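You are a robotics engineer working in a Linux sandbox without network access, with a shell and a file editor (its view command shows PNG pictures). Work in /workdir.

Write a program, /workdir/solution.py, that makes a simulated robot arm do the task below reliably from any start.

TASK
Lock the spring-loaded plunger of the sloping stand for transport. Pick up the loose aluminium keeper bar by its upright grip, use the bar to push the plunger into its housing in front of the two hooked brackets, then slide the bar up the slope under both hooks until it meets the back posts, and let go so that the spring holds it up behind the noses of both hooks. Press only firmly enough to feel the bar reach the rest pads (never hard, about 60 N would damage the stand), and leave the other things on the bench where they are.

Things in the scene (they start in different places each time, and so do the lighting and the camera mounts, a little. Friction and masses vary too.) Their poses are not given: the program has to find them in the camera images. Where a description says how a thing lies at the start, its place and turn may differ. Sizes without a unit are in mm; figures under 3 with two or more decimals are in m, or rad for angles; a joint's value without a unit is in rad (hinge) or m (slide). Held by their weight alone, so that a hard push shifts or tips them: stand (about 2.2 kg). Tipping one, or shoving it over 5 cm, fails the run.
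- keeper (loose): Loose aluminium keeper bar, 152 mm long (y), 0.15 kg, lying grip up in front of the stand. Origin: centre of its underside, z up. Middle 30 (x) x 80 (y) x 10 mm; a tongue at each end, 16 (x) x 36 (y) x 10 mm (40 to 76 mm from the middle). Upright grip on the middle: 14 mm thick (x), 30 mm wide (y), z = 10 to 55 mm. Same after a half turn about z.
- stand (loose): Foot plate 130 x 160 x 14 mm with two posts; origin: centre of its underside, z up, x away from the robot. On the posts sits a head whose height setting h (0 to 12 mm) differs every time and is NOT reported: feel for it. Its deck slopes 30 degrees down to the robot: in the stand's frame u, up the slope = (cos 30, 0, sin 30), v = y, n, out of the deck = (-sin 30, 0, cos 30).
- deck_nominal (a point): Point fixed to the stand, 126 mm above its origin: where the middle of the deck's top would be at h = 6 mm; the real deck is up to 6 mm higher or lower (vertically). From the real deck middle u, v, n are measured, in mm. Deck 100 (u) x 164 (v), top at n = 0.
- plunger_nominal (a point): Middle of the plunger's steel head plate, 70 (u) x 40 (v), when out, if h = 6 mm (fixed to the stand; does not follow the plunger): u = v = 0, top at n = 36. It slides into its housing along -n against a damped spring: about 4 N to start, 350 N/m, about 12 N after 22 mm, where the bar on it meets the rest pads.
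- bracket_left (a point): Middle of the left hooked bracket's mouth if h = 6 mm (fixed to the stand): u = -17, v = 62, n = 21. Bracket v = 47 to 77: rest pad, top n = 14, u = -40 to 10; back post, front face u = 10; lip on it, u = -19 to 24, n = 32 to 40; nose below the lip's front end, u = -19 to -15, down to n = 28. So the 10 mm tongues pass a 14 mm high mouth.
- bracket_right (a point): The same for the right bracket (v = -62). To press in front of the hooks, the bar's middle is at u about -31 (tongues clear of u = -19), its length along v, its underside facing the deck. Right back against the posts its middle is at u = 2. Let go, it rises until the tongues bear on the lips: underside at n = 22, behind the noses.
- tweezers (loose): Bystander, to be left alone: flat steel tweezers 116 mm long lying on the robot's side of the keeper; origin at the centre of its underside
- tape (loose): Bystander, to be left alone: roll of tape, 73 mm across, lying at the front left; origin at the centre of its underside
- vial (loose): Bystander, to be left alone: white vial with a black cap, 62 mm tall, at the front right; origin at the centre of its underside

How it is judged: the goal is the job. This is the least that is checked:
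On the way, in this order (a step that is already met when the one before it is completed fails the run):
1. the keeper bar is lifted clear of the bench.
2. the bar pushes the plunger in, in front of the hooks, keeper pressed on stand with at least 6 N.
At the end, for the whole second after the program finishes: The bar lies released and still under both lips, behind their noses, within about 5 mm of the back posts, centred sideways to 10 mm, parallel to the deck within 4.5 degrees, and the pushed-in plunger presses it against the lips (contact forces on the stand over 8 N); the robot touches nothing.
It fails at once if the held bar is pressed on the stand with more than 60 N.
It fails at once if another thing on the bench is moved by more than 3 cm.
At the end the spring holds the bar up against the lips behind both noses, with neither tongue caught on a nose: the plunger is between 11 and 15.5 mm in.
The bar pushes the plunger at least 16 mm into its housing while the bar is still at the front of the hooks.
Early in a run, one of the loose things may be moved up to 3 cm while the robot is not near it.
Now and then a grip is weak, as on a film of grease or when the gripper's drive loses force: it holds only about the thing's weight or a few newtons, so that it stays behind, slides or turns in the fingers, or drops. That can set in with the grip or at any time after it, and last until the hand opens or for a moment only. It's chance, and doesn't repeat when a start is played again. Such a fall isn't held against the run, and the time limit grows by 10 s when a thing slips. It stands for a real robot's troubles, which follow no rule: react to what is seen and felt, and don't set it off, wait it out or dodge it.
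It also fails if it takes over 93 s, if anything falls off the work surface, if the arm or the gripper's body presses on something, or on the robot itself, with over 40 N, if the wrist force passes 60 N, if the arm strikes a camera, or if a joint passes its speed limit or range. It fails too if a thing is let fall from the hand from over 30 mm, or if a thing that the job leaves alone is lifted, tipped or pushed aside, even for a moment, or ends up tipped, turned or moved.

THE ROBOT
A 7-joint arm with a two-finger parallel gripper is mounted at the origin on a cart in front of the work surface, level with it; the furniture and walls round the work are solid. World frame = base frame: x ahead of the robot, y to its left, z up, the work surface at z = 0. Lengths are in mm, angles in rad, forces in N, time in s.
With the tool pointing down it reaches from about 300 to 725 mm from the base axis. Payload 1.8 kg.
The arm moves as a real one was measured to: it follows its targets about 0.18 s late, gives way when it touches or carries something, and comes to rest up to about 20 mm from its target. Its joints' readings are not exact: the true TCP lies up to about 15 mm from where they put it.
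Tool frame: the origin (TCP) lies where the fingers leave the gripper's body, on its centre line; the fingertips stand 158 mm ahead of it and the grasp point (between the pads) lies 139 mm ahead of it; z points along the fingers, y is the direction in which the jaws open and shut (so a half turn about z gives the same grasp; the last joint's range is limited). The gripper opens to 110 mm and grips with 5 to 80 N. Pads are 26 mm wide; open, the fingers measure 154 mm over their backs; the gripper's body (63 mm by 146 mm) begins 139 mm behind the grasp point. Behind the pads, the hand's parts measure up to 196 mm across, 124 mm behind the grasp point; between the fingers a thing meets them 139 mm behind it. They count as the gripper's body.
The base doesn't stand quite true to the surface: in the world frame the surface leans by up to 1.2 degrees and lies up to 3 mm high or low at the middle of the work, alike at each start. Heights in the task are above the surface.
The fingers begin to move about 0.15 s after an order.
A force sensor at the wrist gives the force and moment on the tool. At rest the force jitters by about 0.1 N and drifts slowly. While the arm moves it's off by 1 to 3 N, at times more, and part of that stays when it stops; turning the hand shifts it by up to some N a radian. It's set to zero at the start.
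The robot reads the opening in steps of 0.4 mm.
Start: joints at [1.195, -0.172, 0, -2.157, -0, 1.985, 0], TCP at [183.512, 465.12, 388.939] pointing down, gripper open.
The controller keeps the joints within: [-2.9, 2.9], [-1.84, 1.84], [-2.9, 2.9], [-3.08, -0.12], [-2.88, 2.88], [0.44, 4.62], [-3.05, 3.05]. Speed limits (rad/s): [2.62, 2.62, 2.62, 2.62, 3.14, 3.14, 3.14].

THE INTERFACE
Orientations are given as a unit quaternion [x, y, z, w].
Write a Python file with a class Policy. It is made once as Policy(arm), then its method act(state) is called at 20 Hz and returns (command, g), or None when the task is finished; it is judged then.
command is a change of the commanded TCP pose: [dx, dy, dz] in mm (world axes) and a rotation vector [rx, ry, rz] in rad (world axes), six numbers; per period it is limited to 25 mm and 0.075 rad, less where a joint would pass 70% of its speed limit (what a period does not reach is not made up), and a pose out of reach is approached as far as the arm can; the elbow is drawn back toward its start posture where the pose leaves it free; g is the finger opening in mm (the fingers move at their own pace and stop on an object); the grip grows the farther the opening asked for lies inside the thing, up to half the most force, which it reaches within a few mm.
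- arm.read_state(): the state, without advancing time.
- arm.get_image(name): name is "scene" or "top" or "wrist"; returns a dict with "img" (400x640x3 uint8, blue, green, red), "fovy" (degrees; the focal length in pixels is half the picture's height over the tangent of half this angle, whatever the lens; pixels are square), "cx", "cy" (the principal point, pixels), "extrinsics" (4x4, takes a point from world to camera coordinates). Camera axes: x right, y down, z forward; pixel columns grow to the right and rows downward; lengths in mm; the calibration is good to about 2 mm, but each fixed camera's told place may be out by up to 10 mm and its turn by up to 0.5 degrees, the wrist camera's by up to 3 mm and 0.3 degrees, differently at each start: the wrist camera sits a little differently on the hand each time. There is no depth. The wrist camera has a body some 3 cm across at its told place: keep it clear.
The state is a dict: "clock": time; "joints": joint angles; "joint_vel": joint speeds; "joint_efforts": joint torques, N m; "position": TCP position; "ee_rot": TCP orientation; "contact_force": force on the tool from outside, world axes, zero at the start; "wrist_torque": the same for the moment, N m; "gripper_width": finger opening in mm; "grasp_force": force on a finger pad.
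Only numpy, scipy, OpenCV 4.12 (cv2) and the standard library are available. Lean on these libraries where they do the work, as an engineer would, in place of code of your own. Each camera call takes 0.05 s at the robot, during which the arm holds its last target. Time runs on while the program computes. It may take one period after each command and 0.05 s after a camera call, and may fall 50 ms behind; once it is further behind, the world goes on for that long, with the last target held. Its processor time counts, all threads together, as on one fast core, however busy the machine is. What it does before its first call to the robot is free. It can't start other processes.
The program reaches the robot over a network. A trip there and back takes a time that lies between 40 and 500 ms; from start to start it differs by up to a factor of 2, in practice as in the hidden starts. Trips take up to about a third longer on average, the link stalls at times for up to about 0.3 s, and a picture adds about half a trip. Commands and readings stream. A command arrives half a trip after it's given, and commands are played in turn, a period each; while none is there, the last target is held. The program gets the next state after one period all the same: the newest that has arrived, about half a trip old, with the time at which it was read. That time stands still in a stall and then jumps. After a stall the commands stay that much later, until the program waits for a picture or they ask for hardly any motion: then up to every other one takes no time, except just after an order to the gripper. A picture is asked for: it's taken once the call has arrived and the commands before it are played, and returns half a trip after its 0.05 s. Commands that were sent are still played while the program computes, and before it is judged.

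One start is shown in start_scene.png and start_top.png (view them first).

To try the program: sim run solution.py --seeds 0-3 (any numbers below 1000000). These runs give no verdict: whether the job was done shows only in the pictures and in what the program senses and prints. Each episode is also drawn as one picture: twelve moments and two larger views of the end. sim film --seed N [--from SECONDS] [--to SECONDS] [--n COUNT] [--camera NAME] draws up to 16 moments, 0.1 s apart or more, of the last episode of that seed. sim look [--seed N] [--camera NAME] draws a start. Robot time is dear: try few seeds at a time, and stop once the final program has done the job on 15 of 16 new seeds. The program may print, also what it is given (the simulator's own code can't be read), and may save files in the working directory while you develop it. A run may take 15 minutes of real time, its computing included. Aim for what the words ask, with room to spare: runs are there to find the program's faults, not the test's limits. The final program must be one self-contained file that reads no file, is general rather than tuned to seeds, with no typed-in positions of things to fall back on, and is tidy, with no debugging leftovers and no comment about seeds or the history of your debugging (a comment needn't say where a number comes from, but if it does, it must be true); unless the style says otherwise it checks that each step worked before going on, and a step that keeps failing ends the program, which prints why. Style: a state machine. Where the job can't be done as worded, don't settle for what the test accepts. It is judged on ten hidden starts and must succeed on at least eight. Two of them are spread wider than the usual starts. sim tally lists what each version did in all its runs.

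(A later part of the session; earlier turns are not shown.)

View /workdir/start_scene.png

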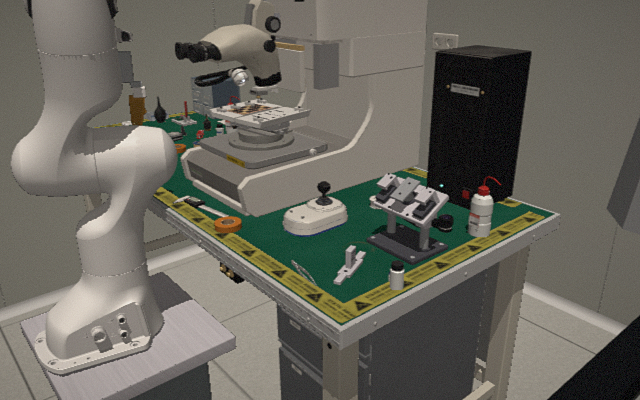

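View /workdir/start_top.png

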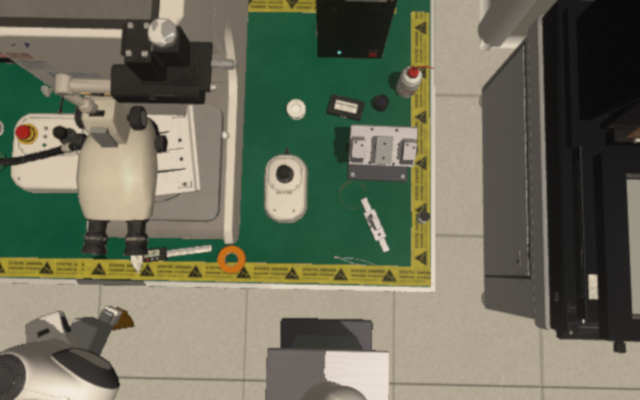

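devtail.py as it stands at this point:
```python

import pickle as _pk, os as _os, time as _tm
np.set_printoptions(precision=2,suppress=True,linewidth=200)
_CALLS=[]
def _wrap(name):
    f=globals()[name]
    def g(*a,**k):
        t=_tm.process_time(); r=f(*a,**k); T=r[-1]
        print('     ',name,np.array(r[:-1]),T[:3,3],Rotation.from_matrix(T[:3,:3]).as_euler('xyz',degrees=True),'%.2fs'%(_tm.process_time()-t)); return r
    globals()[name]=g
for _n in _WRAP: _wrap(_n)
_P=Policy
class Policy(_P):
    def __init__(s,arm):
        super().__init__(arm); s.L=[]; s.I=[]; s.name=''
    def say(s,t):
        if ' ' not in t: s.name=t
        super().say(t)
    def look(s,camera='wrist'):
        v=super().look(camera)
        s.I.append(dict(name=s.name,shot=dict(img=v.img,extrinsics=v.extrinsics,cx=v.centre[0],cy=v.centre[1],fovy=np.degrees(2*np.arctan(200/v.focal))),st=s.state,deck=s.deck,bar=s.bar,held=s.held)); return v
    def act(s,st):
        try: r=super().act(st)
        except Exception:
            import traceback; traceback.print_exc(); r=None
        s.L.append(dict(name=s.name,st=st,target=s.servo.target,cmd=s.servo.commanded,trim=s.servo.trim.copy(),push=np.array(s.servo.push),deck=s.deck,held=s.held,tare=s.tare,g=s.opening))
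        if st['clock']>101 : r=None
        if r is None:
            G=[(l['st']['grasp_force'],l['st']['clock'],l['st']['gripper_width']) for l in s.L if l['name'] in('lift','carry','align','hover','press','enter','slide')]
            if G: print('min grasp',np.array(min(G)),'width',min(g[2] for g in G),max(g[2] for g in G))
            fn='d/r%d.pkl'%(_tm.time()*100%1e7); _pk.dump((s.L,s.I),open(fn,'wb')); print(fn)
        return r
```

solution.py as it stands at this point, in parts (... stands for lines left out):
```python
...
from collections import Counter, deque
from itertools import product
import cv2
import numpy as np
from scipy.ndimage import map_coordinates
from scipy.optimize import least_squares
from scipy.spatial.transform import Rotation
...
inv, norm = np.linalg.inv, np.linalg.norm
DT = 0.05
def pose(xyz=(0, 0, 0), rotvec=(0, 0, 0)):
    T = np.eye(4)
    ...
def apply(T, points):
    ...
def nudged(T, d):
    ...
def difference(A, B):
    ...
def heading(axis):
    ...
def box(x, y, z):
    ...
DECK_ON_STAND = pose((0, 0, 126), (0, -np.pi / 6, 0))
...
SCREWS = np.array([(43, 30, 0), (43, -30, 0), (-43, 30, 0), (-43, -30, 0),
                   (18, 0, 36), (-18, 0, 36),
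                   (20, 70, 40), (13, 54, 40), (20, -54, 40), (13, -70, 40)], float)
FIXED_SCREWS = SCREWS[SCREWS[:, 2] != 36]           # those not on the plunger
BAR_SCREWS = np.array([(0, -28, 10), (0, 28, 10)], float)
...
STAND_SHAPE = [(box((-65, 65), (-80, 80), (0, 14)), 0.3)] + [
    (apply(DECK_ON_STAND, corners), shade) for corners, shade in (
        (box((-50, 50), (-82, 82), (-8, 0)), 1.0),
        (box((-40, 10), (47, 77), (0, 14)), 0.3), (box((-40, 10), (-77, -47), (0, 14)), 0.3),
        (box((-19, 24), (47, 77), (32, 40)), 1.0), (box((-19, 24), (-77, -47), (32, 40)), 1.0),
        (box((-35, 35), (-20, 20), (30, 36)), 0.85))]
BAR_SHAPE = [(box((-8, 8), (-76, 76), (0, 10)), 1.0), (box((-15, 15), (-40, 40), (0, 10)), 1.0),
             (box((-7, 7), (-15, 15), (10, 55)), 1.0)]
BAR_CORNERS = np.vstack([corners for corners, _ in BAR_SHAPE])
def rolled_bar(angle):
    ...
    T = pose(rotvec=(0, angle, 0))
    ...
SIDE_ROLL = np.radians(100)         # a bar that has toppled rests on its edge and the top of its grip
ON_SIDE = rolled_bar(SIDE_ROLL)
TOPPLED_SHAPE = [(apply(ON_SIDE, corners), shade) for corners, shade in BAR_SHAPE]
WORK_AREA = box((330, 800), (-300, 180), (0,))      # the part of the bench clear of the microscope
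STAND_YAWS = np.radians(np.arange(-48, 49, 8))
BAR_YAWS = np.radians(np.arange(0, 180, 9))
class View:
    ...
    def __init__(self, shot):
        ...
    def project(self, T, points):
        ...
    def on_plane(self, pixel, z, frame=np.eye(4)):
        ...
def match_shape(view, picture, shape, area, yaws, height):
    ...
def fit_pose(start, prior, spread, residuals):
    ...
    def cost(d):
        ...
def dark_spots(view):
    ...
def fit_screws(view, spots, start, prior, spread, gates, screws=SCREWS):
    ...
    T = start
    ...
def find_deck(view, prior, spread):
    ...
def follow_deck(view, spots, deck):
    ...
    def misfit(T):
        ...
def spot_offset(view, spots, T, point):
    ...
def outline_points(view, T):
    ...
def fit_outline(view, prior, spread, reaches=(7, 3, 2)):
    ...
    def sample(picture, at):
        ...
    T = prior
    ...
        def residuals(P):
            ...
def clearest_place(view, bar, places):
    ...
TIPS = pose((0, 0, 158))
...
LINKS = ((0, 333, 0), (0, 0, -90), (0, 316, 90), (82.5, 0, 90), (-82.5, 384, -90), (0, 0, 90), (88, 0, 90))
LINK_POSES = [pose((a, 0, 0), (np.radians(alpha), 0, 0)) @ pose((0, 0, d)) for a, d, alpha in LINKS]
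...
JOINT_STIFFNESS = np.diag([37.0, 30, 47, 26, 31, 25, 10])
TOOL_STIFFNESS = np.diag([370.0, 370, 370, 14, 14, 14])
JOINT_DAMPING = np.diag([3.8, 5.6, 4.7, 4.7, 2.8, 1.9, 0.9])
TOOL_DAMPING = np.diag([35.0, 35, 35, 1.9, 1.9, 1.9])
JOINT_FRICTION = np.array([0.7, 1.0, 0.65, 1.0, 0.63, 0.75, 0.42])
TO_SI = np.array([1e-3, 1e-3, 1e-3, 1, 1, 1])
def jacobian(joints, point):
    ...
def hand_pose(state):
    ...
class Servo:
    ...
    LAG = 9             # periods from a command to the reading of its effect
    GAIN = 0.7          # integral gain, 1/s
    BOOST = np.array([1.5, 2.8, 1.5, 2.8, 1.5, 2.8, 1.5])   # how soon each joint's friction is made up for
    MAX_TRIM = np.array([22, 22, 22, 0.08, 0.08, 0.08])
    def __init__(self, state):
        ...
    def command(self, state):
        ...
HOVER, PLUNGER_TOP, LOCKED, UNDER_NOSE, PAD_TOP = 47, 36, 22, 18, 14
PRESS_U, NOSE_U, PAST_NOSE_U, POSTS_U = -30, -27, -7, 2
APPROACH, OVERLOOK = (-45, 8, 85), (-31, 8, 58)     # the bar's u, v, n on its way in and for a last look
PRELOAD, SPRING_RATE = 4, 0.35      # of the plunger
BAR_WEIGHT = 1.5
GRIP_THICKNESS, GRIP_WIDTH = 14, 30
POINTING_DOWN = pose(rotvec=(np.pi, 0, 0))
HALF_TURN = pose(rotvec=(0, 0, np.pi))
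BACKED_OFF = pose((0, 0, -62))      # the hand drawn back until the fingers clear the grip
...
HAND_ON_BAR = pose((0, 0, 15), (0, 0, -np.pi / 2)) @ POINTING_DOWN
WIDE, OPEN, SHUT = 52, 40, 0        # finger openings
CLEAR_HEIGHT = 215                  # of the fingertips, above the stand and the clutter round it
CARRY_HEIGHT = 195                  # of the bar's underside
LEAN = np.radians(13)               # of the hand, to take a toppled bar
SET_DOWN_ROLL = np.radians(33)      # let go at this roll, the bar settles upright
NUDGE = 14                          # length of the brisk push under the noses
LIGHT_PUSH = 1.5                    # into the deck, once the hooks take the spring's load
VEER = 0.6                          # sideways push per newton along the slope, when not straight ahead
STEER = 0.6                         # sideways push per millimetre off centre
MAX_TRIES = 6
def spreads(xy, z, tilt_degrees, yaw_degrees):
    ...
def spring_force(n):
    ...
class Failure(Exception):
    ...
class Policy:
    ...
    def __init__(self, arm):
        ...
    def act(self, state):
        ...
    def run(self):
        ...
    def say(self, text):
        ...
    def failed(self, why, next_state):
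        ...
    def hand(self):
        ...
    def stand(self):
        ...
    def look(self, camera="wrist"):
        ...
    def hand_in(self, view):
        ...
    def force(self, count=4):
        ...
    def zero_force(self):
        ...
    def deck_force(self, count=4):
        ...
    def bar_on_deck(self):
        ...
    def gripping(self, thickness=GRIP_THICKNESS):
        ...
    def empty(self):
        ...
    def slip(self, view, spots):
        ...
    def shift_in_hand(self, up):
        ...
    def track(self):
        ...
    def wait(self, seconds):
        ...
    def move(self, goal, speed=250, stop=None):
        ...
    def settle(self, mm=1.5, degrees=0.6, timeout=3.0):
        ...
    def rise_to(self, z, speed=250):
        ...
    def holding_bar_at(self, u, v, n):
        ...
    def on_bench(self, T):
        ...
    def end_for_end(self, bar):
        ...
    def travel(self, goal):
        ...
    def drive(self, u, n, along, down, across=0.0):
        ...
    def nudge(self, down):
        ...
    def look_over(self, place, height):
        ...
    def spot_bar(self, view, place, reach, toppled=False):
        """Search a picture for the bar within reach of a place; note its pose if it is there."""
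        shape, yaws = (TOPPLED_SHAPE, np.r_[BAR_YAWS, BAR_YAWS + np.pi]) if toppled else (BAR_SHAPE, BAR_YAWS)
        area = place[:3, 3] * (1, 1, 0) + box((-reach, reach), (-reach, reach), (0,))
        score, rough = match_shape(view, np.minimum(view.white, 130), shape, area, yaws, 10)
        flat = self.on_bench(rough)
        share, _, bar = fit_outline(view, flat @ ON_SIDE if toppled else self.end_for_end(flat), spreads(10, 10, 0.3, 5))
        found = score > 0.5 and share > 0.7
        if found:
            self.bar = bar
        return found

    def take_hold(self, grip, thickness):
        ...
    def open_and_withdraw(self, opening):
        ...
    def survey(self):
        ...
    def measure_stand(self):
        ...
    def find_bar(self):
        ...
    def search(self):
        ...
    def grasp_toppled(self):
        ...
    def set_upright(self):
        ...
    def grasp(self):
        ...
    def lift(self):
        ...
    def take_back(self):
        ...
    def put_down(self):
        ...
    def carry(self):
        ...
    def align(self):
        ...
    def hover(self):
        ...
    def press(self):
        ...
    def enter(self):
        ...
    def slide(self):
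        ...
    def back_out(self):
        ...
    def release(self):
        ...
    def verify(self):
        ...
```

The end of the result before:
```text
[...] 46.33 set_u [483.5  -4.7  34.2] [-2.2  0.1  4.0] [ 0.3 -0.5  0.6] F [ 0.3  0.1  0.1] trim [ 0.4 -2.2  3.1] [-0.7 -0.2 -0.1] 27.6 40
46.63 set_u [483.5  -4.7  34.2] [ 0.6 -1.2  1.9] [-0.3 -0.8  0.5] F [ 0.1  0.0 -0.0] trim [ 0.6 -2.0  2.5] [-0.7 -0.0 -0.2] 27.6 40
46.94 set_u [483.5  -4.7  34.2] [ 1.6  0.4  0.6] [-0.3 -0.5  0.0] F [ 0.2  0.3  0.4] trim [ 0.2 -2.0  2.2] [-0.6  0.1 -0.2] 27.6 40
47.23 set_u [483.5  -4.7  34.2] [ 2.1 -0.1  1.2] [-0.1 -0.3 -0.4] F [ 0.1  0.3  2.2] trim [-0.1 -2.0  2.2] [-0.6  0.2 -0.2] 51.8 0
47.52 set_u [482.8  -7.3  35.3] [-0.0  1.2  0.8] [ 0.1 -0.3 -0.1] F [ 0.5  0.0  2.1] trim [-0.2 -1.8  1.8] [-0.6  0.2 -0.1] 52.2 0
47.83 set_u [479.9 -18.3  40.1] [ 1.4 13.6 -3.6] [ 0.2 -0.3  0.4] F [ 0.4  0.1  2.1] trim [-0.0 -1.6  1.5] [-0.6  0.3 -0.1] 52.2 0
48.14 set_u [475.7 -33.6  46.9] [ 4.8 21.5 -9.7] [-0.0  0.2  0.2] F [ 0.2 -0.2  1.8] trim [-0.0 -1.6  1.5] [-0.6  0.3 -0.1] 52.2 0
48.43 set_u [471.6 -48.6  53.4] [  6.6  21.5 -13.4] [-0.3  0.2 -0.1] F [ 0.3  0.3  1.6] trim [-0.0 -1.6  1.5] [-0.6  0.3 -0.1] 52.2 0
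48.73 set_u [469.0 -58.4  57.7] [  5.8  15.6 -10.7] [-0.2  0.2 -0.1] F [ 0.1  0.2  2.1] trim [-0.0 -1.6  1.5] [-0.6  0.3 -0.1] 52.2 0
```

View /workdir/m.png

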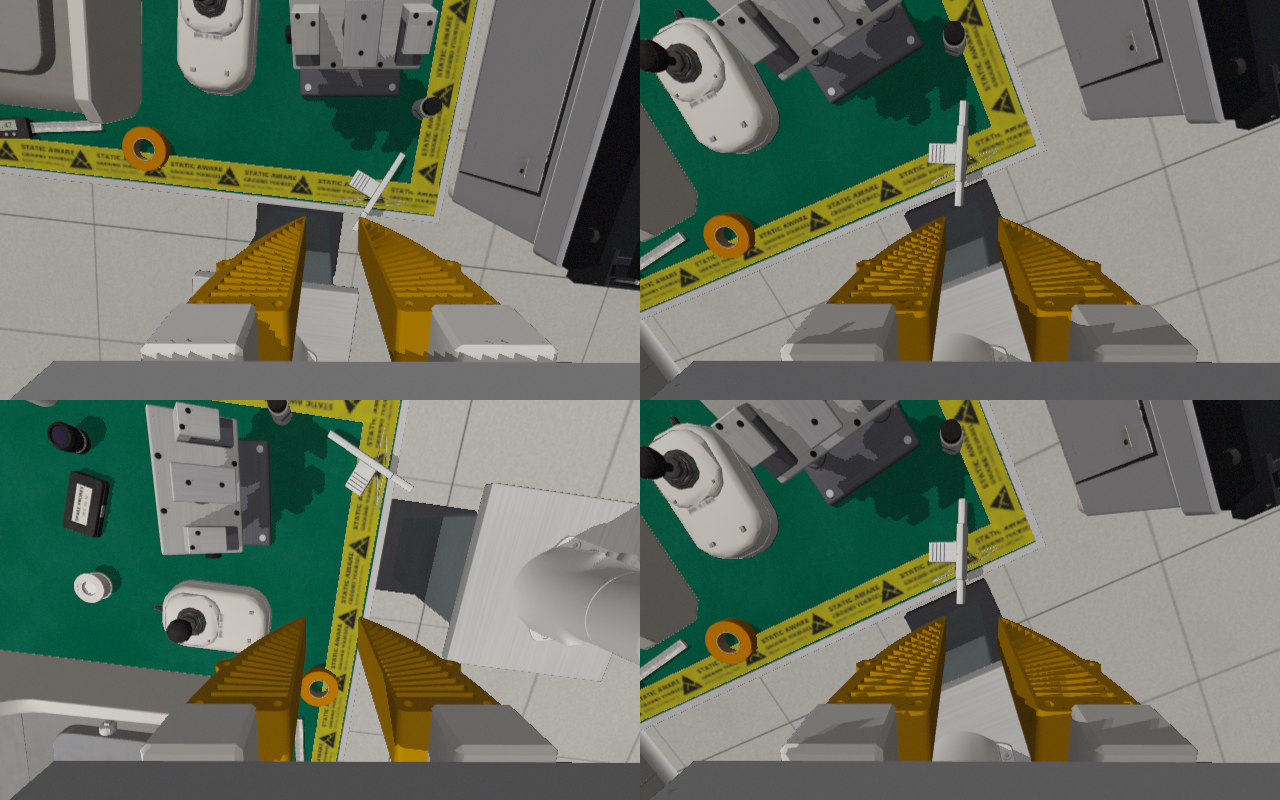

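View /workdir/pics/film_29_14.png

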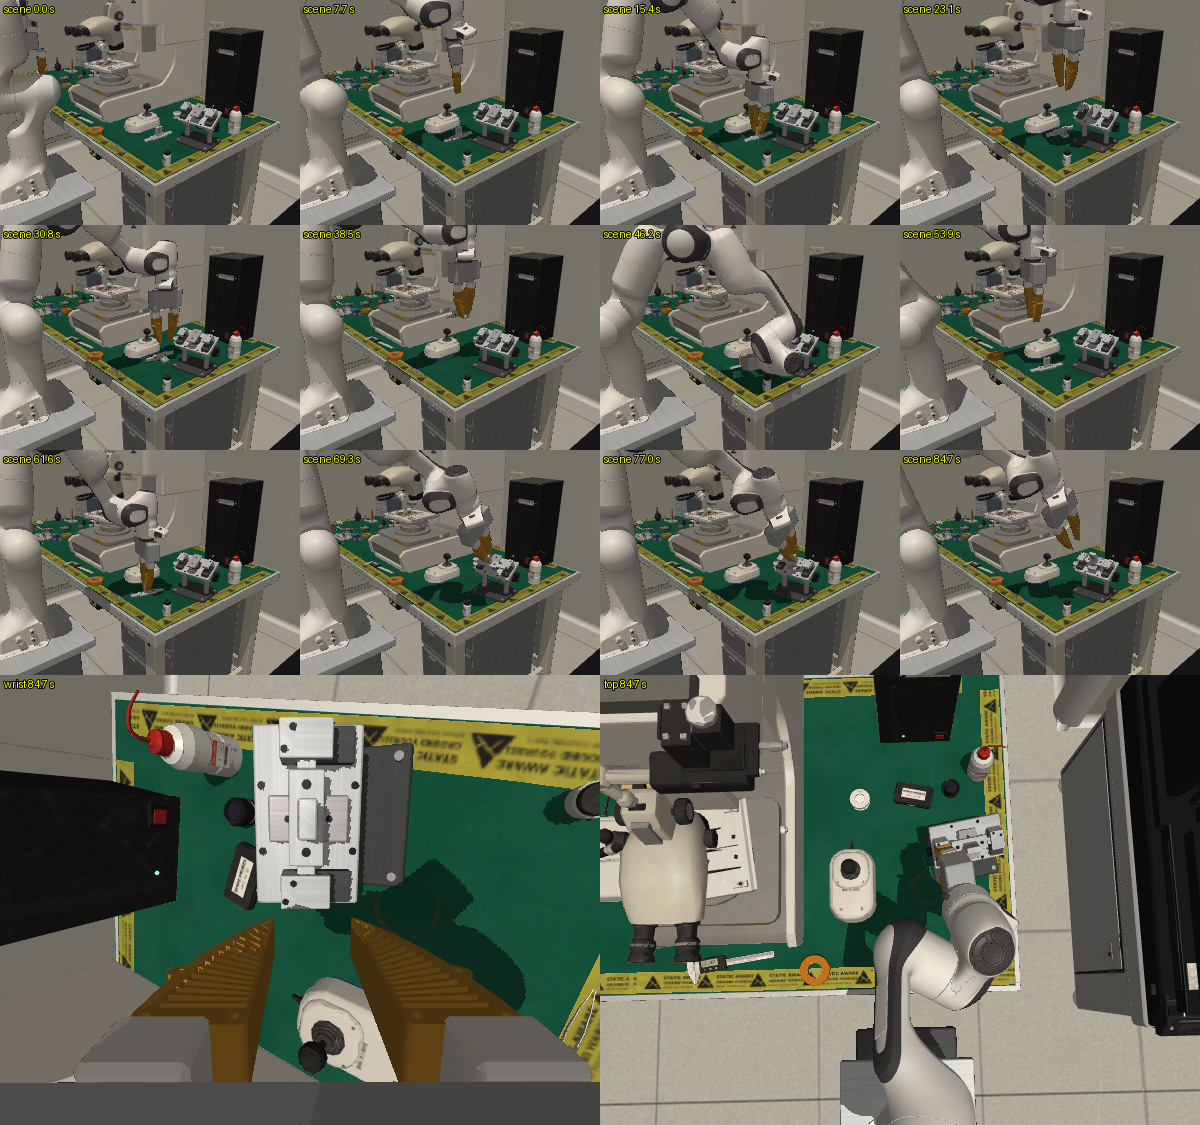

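```bash
cd /workdir && cat > c2.py <<'EOF'
from solution import *
import pickle,glob,os
np.set_printoptions(precision=2,suppress=True)
for fn in sorted(glob.glob('d/r*.pkl'),key=os.path.getmtime):
    try: L,I=pickle.load(open(fn,'rb'))
    except Exception as e: continue
    for i in I:
        if i.get('name')!='find_bar': continue
        p=Policy(None);p.deck=i['deck'];v=View(i['shot']);out=[]
        for top in (False,True):
            shape, yaws = (TOPPLED_SHAPE, np.r_[BAR_YAWS, BAR_YAWS + np.pi]) if top else (BAR_SHAPE, BAR_YAWS)
            area=i['bar'][:3,3]*(1,1,0)+box((-70,70),(-70,70),(0,))
            sc,r=match_shape(v,np.minimum(v.white,130),shape,area,yaws,10);f=p.on_bench(r)
            sh,c,b=fit_outline(v,f@ON_SIDE if top else p.end_for_end(f),spreads(10,10,.3,5));out+=[sc,sh]
        print(fn,'%.0f'%i['st']['clock'],np.array(out))
EOF
python3 c2.py
```

```text
d/r2108091.pkl 12 [0.94 1.   0.52 0.19]
d/r2129995.pkl 9 [0.94 1.   0.5  0.25]
d/r2134337.pkl 10 [0.94 0.85 0.52 0.17]
d/r2138243.pkl 10 [0.84 1.   0.46 0.26]
d/r2205619.pkl 9 [0.95 0.86 0.53 0.19]
d/r2206023.pkl 10 [0.94 1.   0.57 0.28]
d/r2206135.pkl 10 [0.84 1.   0.46 0.23]
d/r2216774.pkl 9 [0.96 1.   0.48 0.21]
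d/r2217187.pkl 9 [0.95 1.   0.47 0.24]
d/r2217560.pkl 8 [0.89 0.98 0.44 0.27]
d/r2221254.pkl 12 [0.94 1.   0.52 0.21]
d/r2224621.pkl 9 [0.93 0.92 0.55 0.23]
d/r2225395.pkl 10 [0.95 1.   0.5  0.28]
d/r2225654.pkl 9 [0.94 0.99 0.56 0.14]
d/r2229004.pkl 11 [0.95 1.   0.55 0.25]
d/r2257302.pkl 10 [0.94 0.99 0.5  0.27]
d/r2267378.pkl 9 [0.93 0.99 0.48 0.24]
d/r2275366.pkl 9 [0.96 1.   0.48 0.3 ]
d/r2312356.pkl 9 [0.96 1.   0.48 0.31]
d/r2312356.pkl 27 [0.6  0.34 0.94 1.  ]
d/r2312356.pkl 50 [0.6  0.39 0.92 0.98]
d/r2312356.pkl 66 [0.61 0.35 0.94 0.98]
d/r2312356.pkl 87 [0.6  0.38 0.93 0.98]
d/r2339203.pkl 9 [0.93 1.   0.48 0.24]
d/r2339203.pkl 26 [0.51 0.42 0.8  0.98]
d/r2339203.pkl 46 [0.54 0.42 0.81 1.  ]
d/r2339203.pkl 65 [0.53 0.4  0.83 0.99]
d/r2339203.pkl 85 [0.52 0.37 0.82 0.98]
d/r2357641.pkl 9 [0.96 1.   0.48 0.3 ]
d/r2357641.pkl 27 [0.59 0.37 0.95 1.  ]
d/r2357641.pkl 51 [0.58 0.33 0.89 0.98]
d/r2357641.pkl 78 [0.93 0.95 0.49 0.22]
d/r2395200.pkl 9 [0.96 1.   0.48 0.3 ]
d/r2395200.pkl 20 [0.95 1.   0.5  0.24]
d/r2395200.pkl 38 [0.95 0.99 0.54 0.2 ]
d/r2410447.pkl 8 [0.89 0.99 0.44 0.13]
d/r2410447.pkl 26 [0.47 0.36 0.78 0.62]
d/r2410447.pkl 32 [0.46 0.31 0.78 0.62]
d/r2410447.pkl 36 [0.47 0.35 0.79 0.62]
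d/r2410447.pkl 42 [0.47 0.29 0.79 0.59]
d/r2410447.pkl 47 [0.48 0.36 0.78 0.63]
d/r2421863.pkl 9 [0.93 0.93 0.55 0.24]
d/r2421863.pkl 27 [0.57 0.42 0.89 0.9 ]
d/r2421863.pkl 53 [0.93 0.93 0.51 0.24]
```

```bash
cd /workdir && sed -i 's/found = score > 0.5 and share > 0.7/found = score > 0.5 and share > 0.63/' solution.py && python3 - <<'EOF'
import ast,re
s=open('solution.py').read();t=ast.parse(s)
names=set()
for n in ast.walk(t):
    if isinstance(n,(ast.FunctionDef,ast.ClassDef)): names.add(n.name)
    if isinstance(n,ast.Name) and isinstance(n.ctx,ast.Store): names.add(n.id)
    if isinstance(n,ast.Attribute) and isinstance(n.ctx,ast.Store): names.add(n.attr)
print([n for n in names if len(re.findall(r'\b'+n+r'\b',s))<2], max(map(len,s.split('\n'))))
EOF
md5sum solution.py; sim run solution.py --seeds 100-103
```

```text
['labels', 'act'] 127
aa6f17c42304fa64a3cbaa5a850afb36  solution.py
seed 100: ran (41.47 s, 0.62 s of it while the program computed)
  peaks (forces smoothed over 0.04 s; joint_speed as a share of its limit): {'wrist_N': 12.94, 'joint_speed': 0.39}
  printed:
      0.0 s  survey
      2.7 s  measure_stand
      6.6 s  find_bar
     11.0 s  grasp
     18.5 s  lift
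     19.9 s  carry
     25.0 s  align
     26.8 s  hover
     28.9 s  press
     30.5 s  plunger felt at n = 34.4 mm
     32.9 s  rest pads felt at n = 14.4 mm with 12.1 N
     32.9 s  enter
     33.9 s  entered to u = -7.3, v = -1.4, n = 19.4 mm
     33.9 s  slide
     35.0 s  slid to u = 2.1, v = -2.0, n = 23.5 mm
     35.0 s  release
     38.0 s  verify
     40.0 s  locked: the bar is 0.1 mm from the posts and -1.6 mm off centre
seed 101: ran (35.43 s, 0.37 s of it while the program computed)
  peaks (forces smoothed over 0.04 s; joint_speed as a share of its limit): {'wrist_N': 12.05, 'joint_speed': 0.39}
  printed:
      0.0 s  survey
      2.4 s  measure_stand
      6.3 s  find_bar
      8.8 s  grasp
     16.0 s  lift
     17.3 s  carry
     20.0 s  align
     21.0 s  hover
     22.5 s  press
     24.0 s  plunger felt at n = 36.3 mm
     26.9 s  rest pads felt at n = 13.9 mm with 12.2 N
     26.9 s  enter
     27.8 s  entered to u = -7.3, v = -1.0, n = 18.6 mm
     27.8 s  slide
     28.7 s  slid to u = 1.7, v = -1.0, n = 22.6 mm
     28.7 s  release
     31.8 s  verify
     34.0 s  locked: the bar is 0.3 mm from the posts and -0.7 mm off centre
seed 102: ran (44.31 s, 0.52 s of it while the program computed)
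  peaks (forces smoothed over 0.04 s; joint_speed as a share of its limit): {'wrist_N': 11.67, 'joint_speed': 0.3}
  printed:
      0.0 s  survey
      2.5 s  measure_stand
      6.2 s  find_bar
      9.6 s  grasp
     20.2 s  lift
     21.4 s  carry
     25.7 s  align
     28.1 s  hover
     31.2 s  press
     32.7 s  plunger felt at n = 36.2 mm
     35.4 s  rest pads felt at n = 13.6 mm with 12.5 N
     35.4 s  enter
     36.2 s  entered to u = -7.0, v = 1.2, n = 20.2 mm
     36.2 s  slide
     37.7 s  slid to u = 2.0, v = 0.2, n = 22.3 mm
     37.7 s  release
     40.7 s  verify
     42.9 s  locked: the bar is 0.2 mm from the posts and 0.3 mm off centre
seed 103: ran (38.47 s, 0.59 s of it while the program computed)
  peaks (forces smoothed over 0.04 s; joint_speed as a share of its limit): {'wrist_N': 13.6, 'joint_speed': 0.35}
  printed:
      0.0 s  survey
      2.8 s  measure_stand
      6.2 s  find_bar
      9.0 s  grasp
     17.6 s  lift
     19.1 s  carry
     22.6 s  align
     24.0 s  hover
     25.7 s  press
     27.3 s  plunger felt at n = 34.3 mm
     29.7 s  rest pads felt at n = 14.5 mm with 13.1 N
     29.7 s  enter
     30.7 s  entered to u = -7.4, v = -1.6, n = 19.1 mm
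     30.7 s  slide
     31.8 s  slid to u = 1.9, v = -0.6, n = 22.9 mm
     31.8 s  release
     34.8 s  verify
     37.0 s  locked: the bar is 0.3 mm from the posts and -0.3 mm off centre
seed 100 drawn, picture: /workdir/pics/film_33_100.png
seed 101 drawn, picture: /workdir/pics/film_33_101.png
seed 102 drawn, picture: /workdir/pics/film_33_102.png
seed 103 drawn, picture: /workdir/pics/film_33_103.png
4 run
```

```bash
cd /workdir && sim run solution.py --seeds 104-109 | grep -vE " s  (survey|measure_stand|find_bar|grasp|lift|carry|align|hover|press|enter|slide|release|verify)$|printed"
```

```text
seed 104: ran (37.84 s, 0.71 s of it while the program computed)
  peaks (forces smoothed over 0.04 s; joint_speed as a share of its limit): {'wrist_N': 13.6, 'joint_speed': 0.59}
     26.5 s  plunger felt at n = 34.2 mm
     28.9 s  rest pads felt at n = 14.5 mm with 12.6 N
     29.8 s  entered to u = -4.0, v = 0.9, n = 22.6 mm
     31.1 s  slid to u = 2.0, v = 0.9, n = 23.2 mm
     36.4 s  locked: the bar is 0.1 mm from the posts and 1.2 mm off centre
seed 105: ran (41.26 s, 0.46 s of it while the program computed)
  peaks (forces smoothed over 0.04 s; joint_speed as a share of its limit): {'wrist_N': 11.83, 'joint_speed': 0.39}
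     28.7 s  plunger felt at n = 35.7 mm
     31.9 s  rest pads felt at n = 13.2 mm with 12.7 N
     32.7 s  entered to u = -11.4, v = 0.5, n = 18.8 mm
     34.6 s  slid to u = 2.0, v = -1.0, n = 22.5 mm
     39.8 s  locked: the bar is 0.2 mm from the posts and -0.8 mm off centre
seed 106: ran (42.13 s, 0.61 s of it while the program computed)
  peaks (forces smoothed over 0.04 s; joint_speed as a share of its limit): {'wrist_N': 12.09, 'joint_speed': 0.43}
     30.0 s  plunger felt at n = 33.5 mm
     33.3 s  rest pads felt at n = 12.3 mm with 11.6 N
     34.4 s  entered to u = -4.5, v = -3.1, n = 21.5 mm
     35.8 s  slid to u = 1.8, v = -1.5, n = 22.5 mm
     40.7 s  locked: the bar is 0.1 mm from the posts and -1.2 mm off centre
seed 107: ran (42.08 s, 0.44 s of it while the program computed)
  peaks (forces smoothed over 0.04 s; joint_speed as a share of its limit): {'wrist_N': 11.78, 'joint_speed': 0.41}
     29.2 s  plunger felt at n = 34.8 mm
     32.6 s  rest pads felt at n = 13.2 mm with 13.4 N
     33.5 s  entered to u = -8.3, v = -0.4, n = 18.9 mm
     35.4 s  slid to u = 2.1, v = 0.4, n = 23.2 mm
     40.7 s  locked: the bar is 0.1 mm from the posts and 0.9 mm off centre
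seed 108: ran (74.57 s, 0.53 s of it while the program computed)
  peaks (forces smoothed over 0.04 s; joint_speed as a share of its limit): {'wrist_N': 6.47, 'joint_speed': 0.25}
     18.1 s  the bar slipped as it was lifted
     18.1 s  put_down
     28.2 s  the bar slipped as it was lifted
     28.2 s  put_down
     38.5 s  the bar slipped as it was lifted
     38.5 s  put_down
     48.6 s  the bar slipped as it was lifted
     48.6 s  put_down
     58.9 s  the bar slipped as it was lifted
     58.9 s  put_down
     69.1 s  the bar slipped as it was lifted
     69.1 s  put_down
     73.0 s  giving up: 'grasp' was tried 6 times; last trouble: the bar slipped as it was lifted
seed 109: ran (39.73 s, 0.33 s of it while the program computed)
  peaks (forces smoothed over 0.04 s; joint_speed as a share of its limit): {'wrist_N': 13.48, 'joint_speed': 0.29}
     28.0 s  plunger felt at n = 34.9 mm
     30.4 s  rest pads felt at n = 14.4 mm with 13.2 N
     31.6 s  entered to u = -5.0, v = -0.4, n = 22.1 mm
     33.1 s  slid to u = 2.0, v = 1.2, n = 23.1 mm
     38.2 s  locked: the bar is 0.1 mm from the posts and 1.6 mm off centre
seed 104 drawn, picture: /workdir/pics/film_39_104.png
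seed 105 drawn, picture: /workdir/pics/film_39_105.png
seed 106 drawn, picture: /workdir/pics/film_39_106.png
seed 107 drawn, picture: /workdir/pics/film_39_107.png
seed 108 drawn, picture: /workdir/pics/film_39_108.png
seed 109 drawn, picture: /workdir/pics/film_39_109.png
6 run
```

```bash
cd /workdir && sim film --seed 108 --from 14 --to 20 --n 6 --camera wrist; (cat solution.py; echo "_WRAP=['find_deck','fit_outline','follow_deck','match_shape']"; sed "s/st\['clock'\]>101/st['clock']>22/" devtail.py) > dev.py; sim run dev.py --seeds 108
```

View /workdir/pics/film_39_108.png

```text
picture: /workdir/pics/part_3_108.png
seed 108: ran (23.65 s, 0.36 s of it while the program computed)
  peaks (forces smoothed over 0.04 s; joint_speed as a share of its limit): {'wrist_N': 5.42, 'joint_speed': 0.25}
  printed:
      0.0 s  survey
          match_shape [0.91] [ 596.65 -128.39    0.  ] [ 0.  0. 12.] 0.21s
          match_shape [0.92] [474.6  -10.49   0.  ] [ 0.  0. 92.] 0.20s
      2.6 s  measure_stand
          find_deck [10] [ 598.76 -125.83  128.7 ] [ -0.34 -29.66  11.93] 0.02s
      6.3 s  find_bar
          match_shape [0.94] [458.03 -25.96   0.  ] [ 0.  0. 92.] 0.15s
          fit_outline [ 0.92 99.  ] [458.57 -25.26   8.98] [ 0.31  0.3  91.27] 0.03s
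      9.2 s  grasp
          fit_outline [  0.97 152.  ] [457.17 -21.89   0.77] [ 0.25  0.3  91.6 ] 0.04s
     16.8 s  lift
          fit_outline [ 0.55 61.  ] [463.24 -19.77  43.02] [-13.16 -12.2   93.18] 0.04s
     18.1 s  the bar slipped as it was lifted
     18.1 s  put_down
     21.9 s  grasp
    min grasp [39.99 17.17 12.1 ] width 12.096 12.096
    d/r2458094.pkl
seed 108 drawn, picture: /workdir/pics/film_40_108.png
1 run
```

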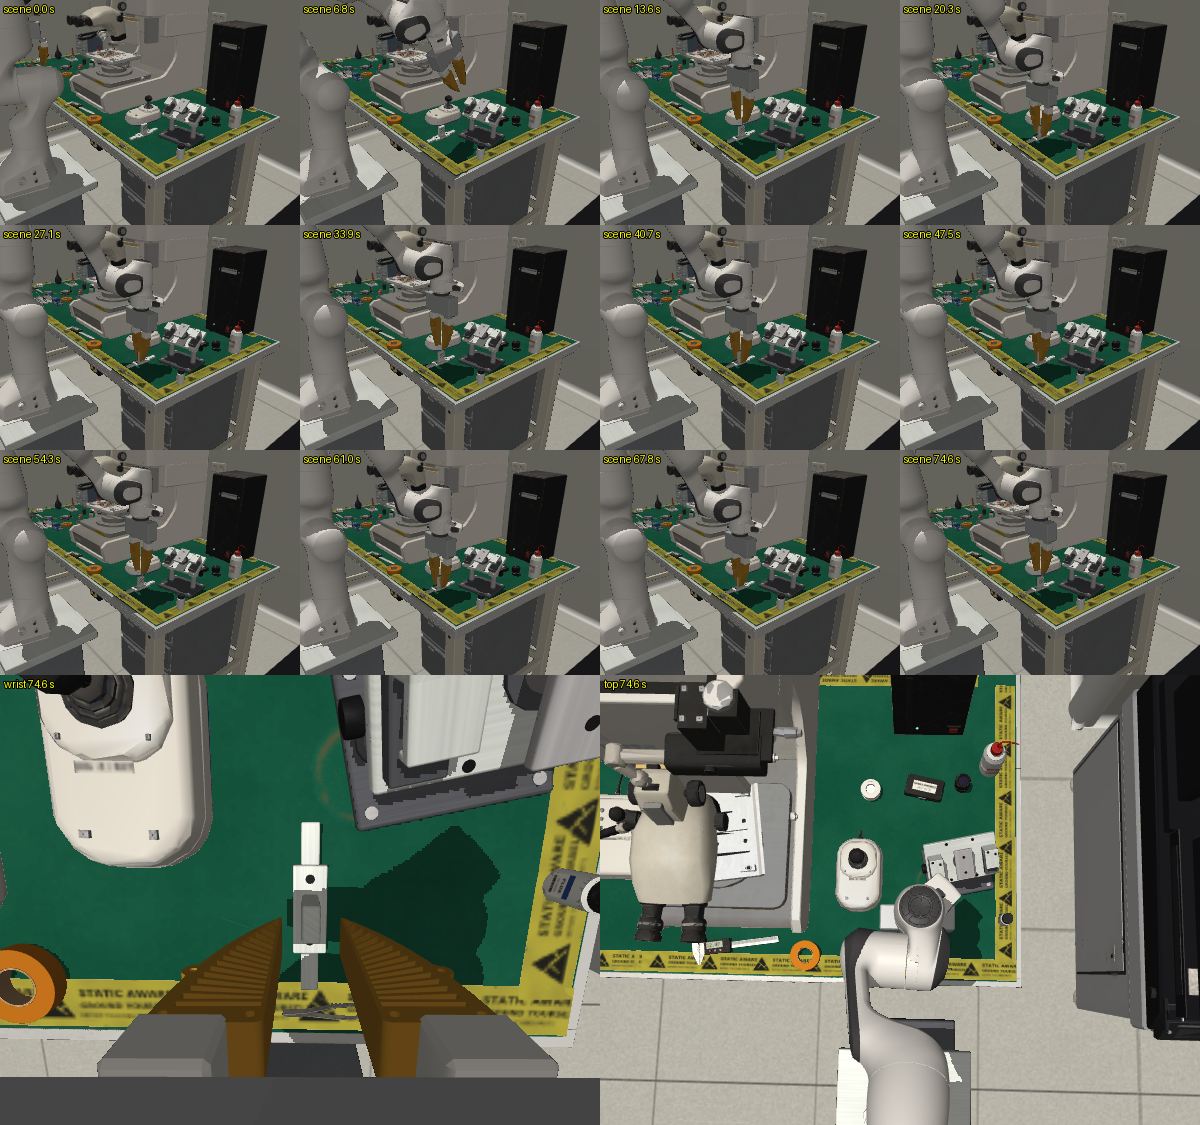

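```bash
cd /workdir && cat > c3.py <<'EOF'
from solution import *
import pickle,glob,os
np.set_printoptions(precision=2,suppress=True,linewidth=200)
o=[]
for fn in sorted(glob.glob('d/r*.pkl'),key=os.path.getmtime):
    try: L,I=pickle.load(open(fn,'rb'))
    except Exception as e: continue
    for k,i in enumerate(I):
        if i.get('name')!='lift': continue
        mount=I[1]['shot']['extrinsics']@hand_pose(I[1]['st'])
        v=View(i['shot']);E=inv(v.extrinsics)@mount@i['held']
        sh,c,seen=fit_outline(v,E,spreads(4,5,3,1)); ch=difference(inv(E)@seen,np.eye(4))
        sh2,c2,seen2=fit_outline(v,E,spreads(4,.5,.1,1)); ch2=difference(inv(E)@seen2,np.eye(4))
        print(fn,'%.2f %d'%(sh,c),ch[:3],np.degrees(ch[3:]),'| %.2f %d'%(sh2,c2),ch2[:3],np.degrees(ch2[3:]),spot_offset(v,dark_spots(v),seen2,BAR_SCREWS[0]),spot_offset(v,dark_spots(v),E,BAR_SCREWS[0]))
        im=cv2.resize(v.img,None,fx=4,fy=4,interpolation=cv2.INTER_CUBIC)
        for T,col in((E,(0,0,255)),(seen,(255,0,0))):
            for p in v.project(T,outline_points(v,T)[0]): cv2.circle(im,tuple(np.int32(p*4+1.5)),1,col,-1)
        o.append(im[400:1400,1000:1500])
cv2.imwrite('m.png',np.hstack(o[-3:]))
EOF
python3 c3.py
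```

View /workdir/m.png

```text
d/r2108091.pkl 0.88 93 [0.46 0.68 1.27] [-2.34 -1.51  0.4 ] | 0.86 93 [ 0.25  0.77 -0.29] [-0.09 -0.04  0.33] [ 0.2  -0.05] [0.61 0.69]
d/r2129995.pkl 0.95 102 [-0.01  2.48 -0.2 ] [-1.07 -0.47  0.06] | 0.97 104 [-0.07  2.45 -0.58] [-0.06 -0.02  0.02] [0.11 0.29] [0.07 2.64]
d/r2134337.pkl 0.97 107 [0.22 0.86 0.11] [-1.31  0.05  0.04] | 0.97 108 [ 0.21  0.88 -0.53] [-0.06 -0.01 -0.02] [0.09 0.11] [0.31 0.9 ]
d/r2138243.pkl 0.89 103 [0.22 0.27 0.53] [ 1.16 -1.32 -0.45] | 0.91 105 [-0.01  0.14  0.16] [-0.    0.01 -0.32] [-0.02  0.12] [-0.18  0.3 ]
d/r2205619.pkl 0.98 107 [0.19 0.76 0.04] [-1.47 -0.66  0.01] | 0.98 108 [ 0.09  0.78 -0.62] [-0.07 -0.02 -0.04] [0.03 0.16] [0.12 0.83]
d/r2206023.pkl 0.96 102 [ 2.76  0.57 -0.11] [-0.73 -0.72  0.04] | 0.97 103 [ 2.64  0.57 -0.49] [-0.04 -0.    0.01] [0.07 0.09] [2.72 0.58]
d/r2206135.pkl 0.88 100 [1.04 0.65 0.51] [ 0.81 -1.24 -0.13] | 0.89 100 [0.83 0.55 0.15] [-0.    0.   -0.03] [0.   0.12] [0.81 0.7 ]
d/r2216774.pkl 0.96 99 [0.34 1.78 0.83] [-1.92 -0.21  0.39] | 0.98 102 [ 0.28  1.84 -0.49] [-0.08 -0.    0.3 ] [-0.08  0.19] [0.37 1.95]
d/r2217187.pkl 0.97 106 [ 0.07  1.18 -0.02] [-1.12 -0.7   0.06] | 0.98 107 [-0.05  1.2  -0.52] [-0.06 -0.    0.03] [0.06 0.17] [0.05 1.28]
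d/r2217560.pkl 0.95 104 [-0.79  1.78  1.03] [-1.5   0.17  0.39] | 0.96 105 [-0.8   1.85 -0.11] [-0.05 -0.01  0.32] [-0.    0.04] [-0.65  1.88]
d/r2221254.pkl 0.97 110 [  0.86  -0.21 -25.63] [-1.18 -0.23  0.2 ] | 0.34 39 [ 2.1  -0.19 -2.39] [ 0.04 -0.01 -0.13] [-0.34 -4.08] [ 1.77 -4.71]
d/r2221254.pkl 0.97 109 [ 0.39 -0.84 -0.43] [-0.21 -0.66  0.07] | 0.97 110 [ 0.31 -0.86 -0.33] [-0.03 -0.01  0.08] [0.  0.1] [ 0.36 -0.82]
d/r2224621.pkl 0.95 106 [0.23 0.71 0.29] [-0.96 -0.32  0.28] | 0.96 108 [ 0.18  0.75 -0.27] [-0.04 -0.02  0.24] [0.01 0.28] [0.31 0.99]
d/r2225395.pkl 0.96 109 [ 1.93 -0.4   0.73] [-1.08  0.12  0.07] | 0.96 108 [ 1.92 -0.31 -0.16] [-0.03 -0.    0.01] [0.06 0.09] [ 1.99 -0.24]
d/r2225654.pkl 0.97 102 [ 2.78  0.7  -0.02] [-1.09 -0.44 -0.19] | 0.97 101 [ 2.7   0.71 -0.62] [-0.06  0.   -0.23] [-0.    0.23] [2.6  0.82]
d/r2229004.pkl 0.95 105 [ 2.38 -1.09 -0.41] [-0.7  -0.84  0.15] | 0.96 106 [ 2.25 -1.06 -0.63] [-0.05 -0.    0.15] [0.12 0.07] [ 2.47 -1.09]
d/r2257302.pkl 0.96 108 [ 2.12 -0.44  0.81] [-1.37 -0.63  0.05] | 0.96 108 [ 2.   -0.35 -0.24] [-0.05 -0.    0.02] [0.01 0.11] [ 2.02 -0.27]
d/r2267378.pkl 0.97 106 [-0.02  1.1   0.29] [-1.27 -0.6   0.09] | 0.98 107 [-0.13  1.13 -0.42] [-0.06 -0.    0.06] [0.06 0.25] [-0.02  1.31]
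d/r2275366.pkl 0.96 98 [0.43 1.79 1.31] [-2.1   0.19  0.39] | 0.98 103 [ 0.42  1.9  -0.32] [-0.08 -0.    0.31] [-0.02  0.18] [0.56 2.03]
d/r2312356.pkl 0.96 102 [0.47 1.77 1.13] [-2.32 -0.02  0.45] | 0.97 103 [ 0.43  1.87 -0.54] [-0.09 -0.    0.35] [-0.04  0.23] [0.58 2.01]
d/r2339203.pkl 0.98 106 [-0.05  1.27 -0.18] [-1.19 -0.7   0.11] | 0.98 106 [-0.16  1.24 -0.63] [-0.07 -0.    0.08] [0.05 0.24] [-0.05  1.37]
d/r2357641.pkl 0.96 98 [0.35 1.84 1.3 ] [-2.27 -0.02  0.4 ] | 0.98 102 [ 0.31  1.92 -0.39] [-0.09 -0.    0.31] [-0.03  0.18] [0.44 2.04]
d/r2357641.pkl 0.97 103 [ 3.32 -0.38 -0.52] [-0.68 -0.65  0.24] | 0.96 104 [ 3.21 -0.37 -0.72] [-0.05 -0.    0.22] [0.04 0.13] [ 3.37 -0.37]
d/r2395200.pkl 0.96 99 [0.13 1.85 0.6 ] [-1.93  0.16  0.23] | 0.97 101 [ 0.12  1.9  -0.6 ] [-0.08 -0.    0.16] [-0.04  0.25] [0.18 2.04]
d/r2395200.pkl 0.97 103 [ 4.16 -0.76 -0.99] [-0.4  -1.35  0.14] | 0.98 104 [ 3.96 -0.8  -0.84] [-0.06 -0.    0.16] [0.04 0.12] [ 4.09 -0.83]
d/r2410447.pkl 0.97 101 [-1.28  2.41  0.3 ] [-0.96 -0.17  0.45] | 0.98 102 [-1.34  2.39 -0.28] [-0.04  0.    0.41] [0.03 0.27] [-1.1   2.61]
d/r2421863.pkl 0.95 106 [0.22 0.74 0.03] [-0.72 -0.48  0.23] | 0.93 105 [ 0.15  0.76 -0.32] [-0.04 -0.02  0.22] [0.01 0.23] [0.27 0.93]
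d/r2421863.pkl 0.95 106 [-0.83  0.77  0.3 ] [-0.88 -1.18 -0.08] | 0.95 106 [-1.05  0.8  -0.3 ] [-0.03  0.   -0.15] [0.1 0.3] [-1.02  1.05]
d/r2458094.pkl 0.55 61 [ 2.13 -1.1  17.03] [-12.55 -12.59   0.15] | 0.95 106 [ 1.68  0.63 -1.05] [-0.07 -0.   -0.28] [-0.05  0.22] [1.53 0.65]
```

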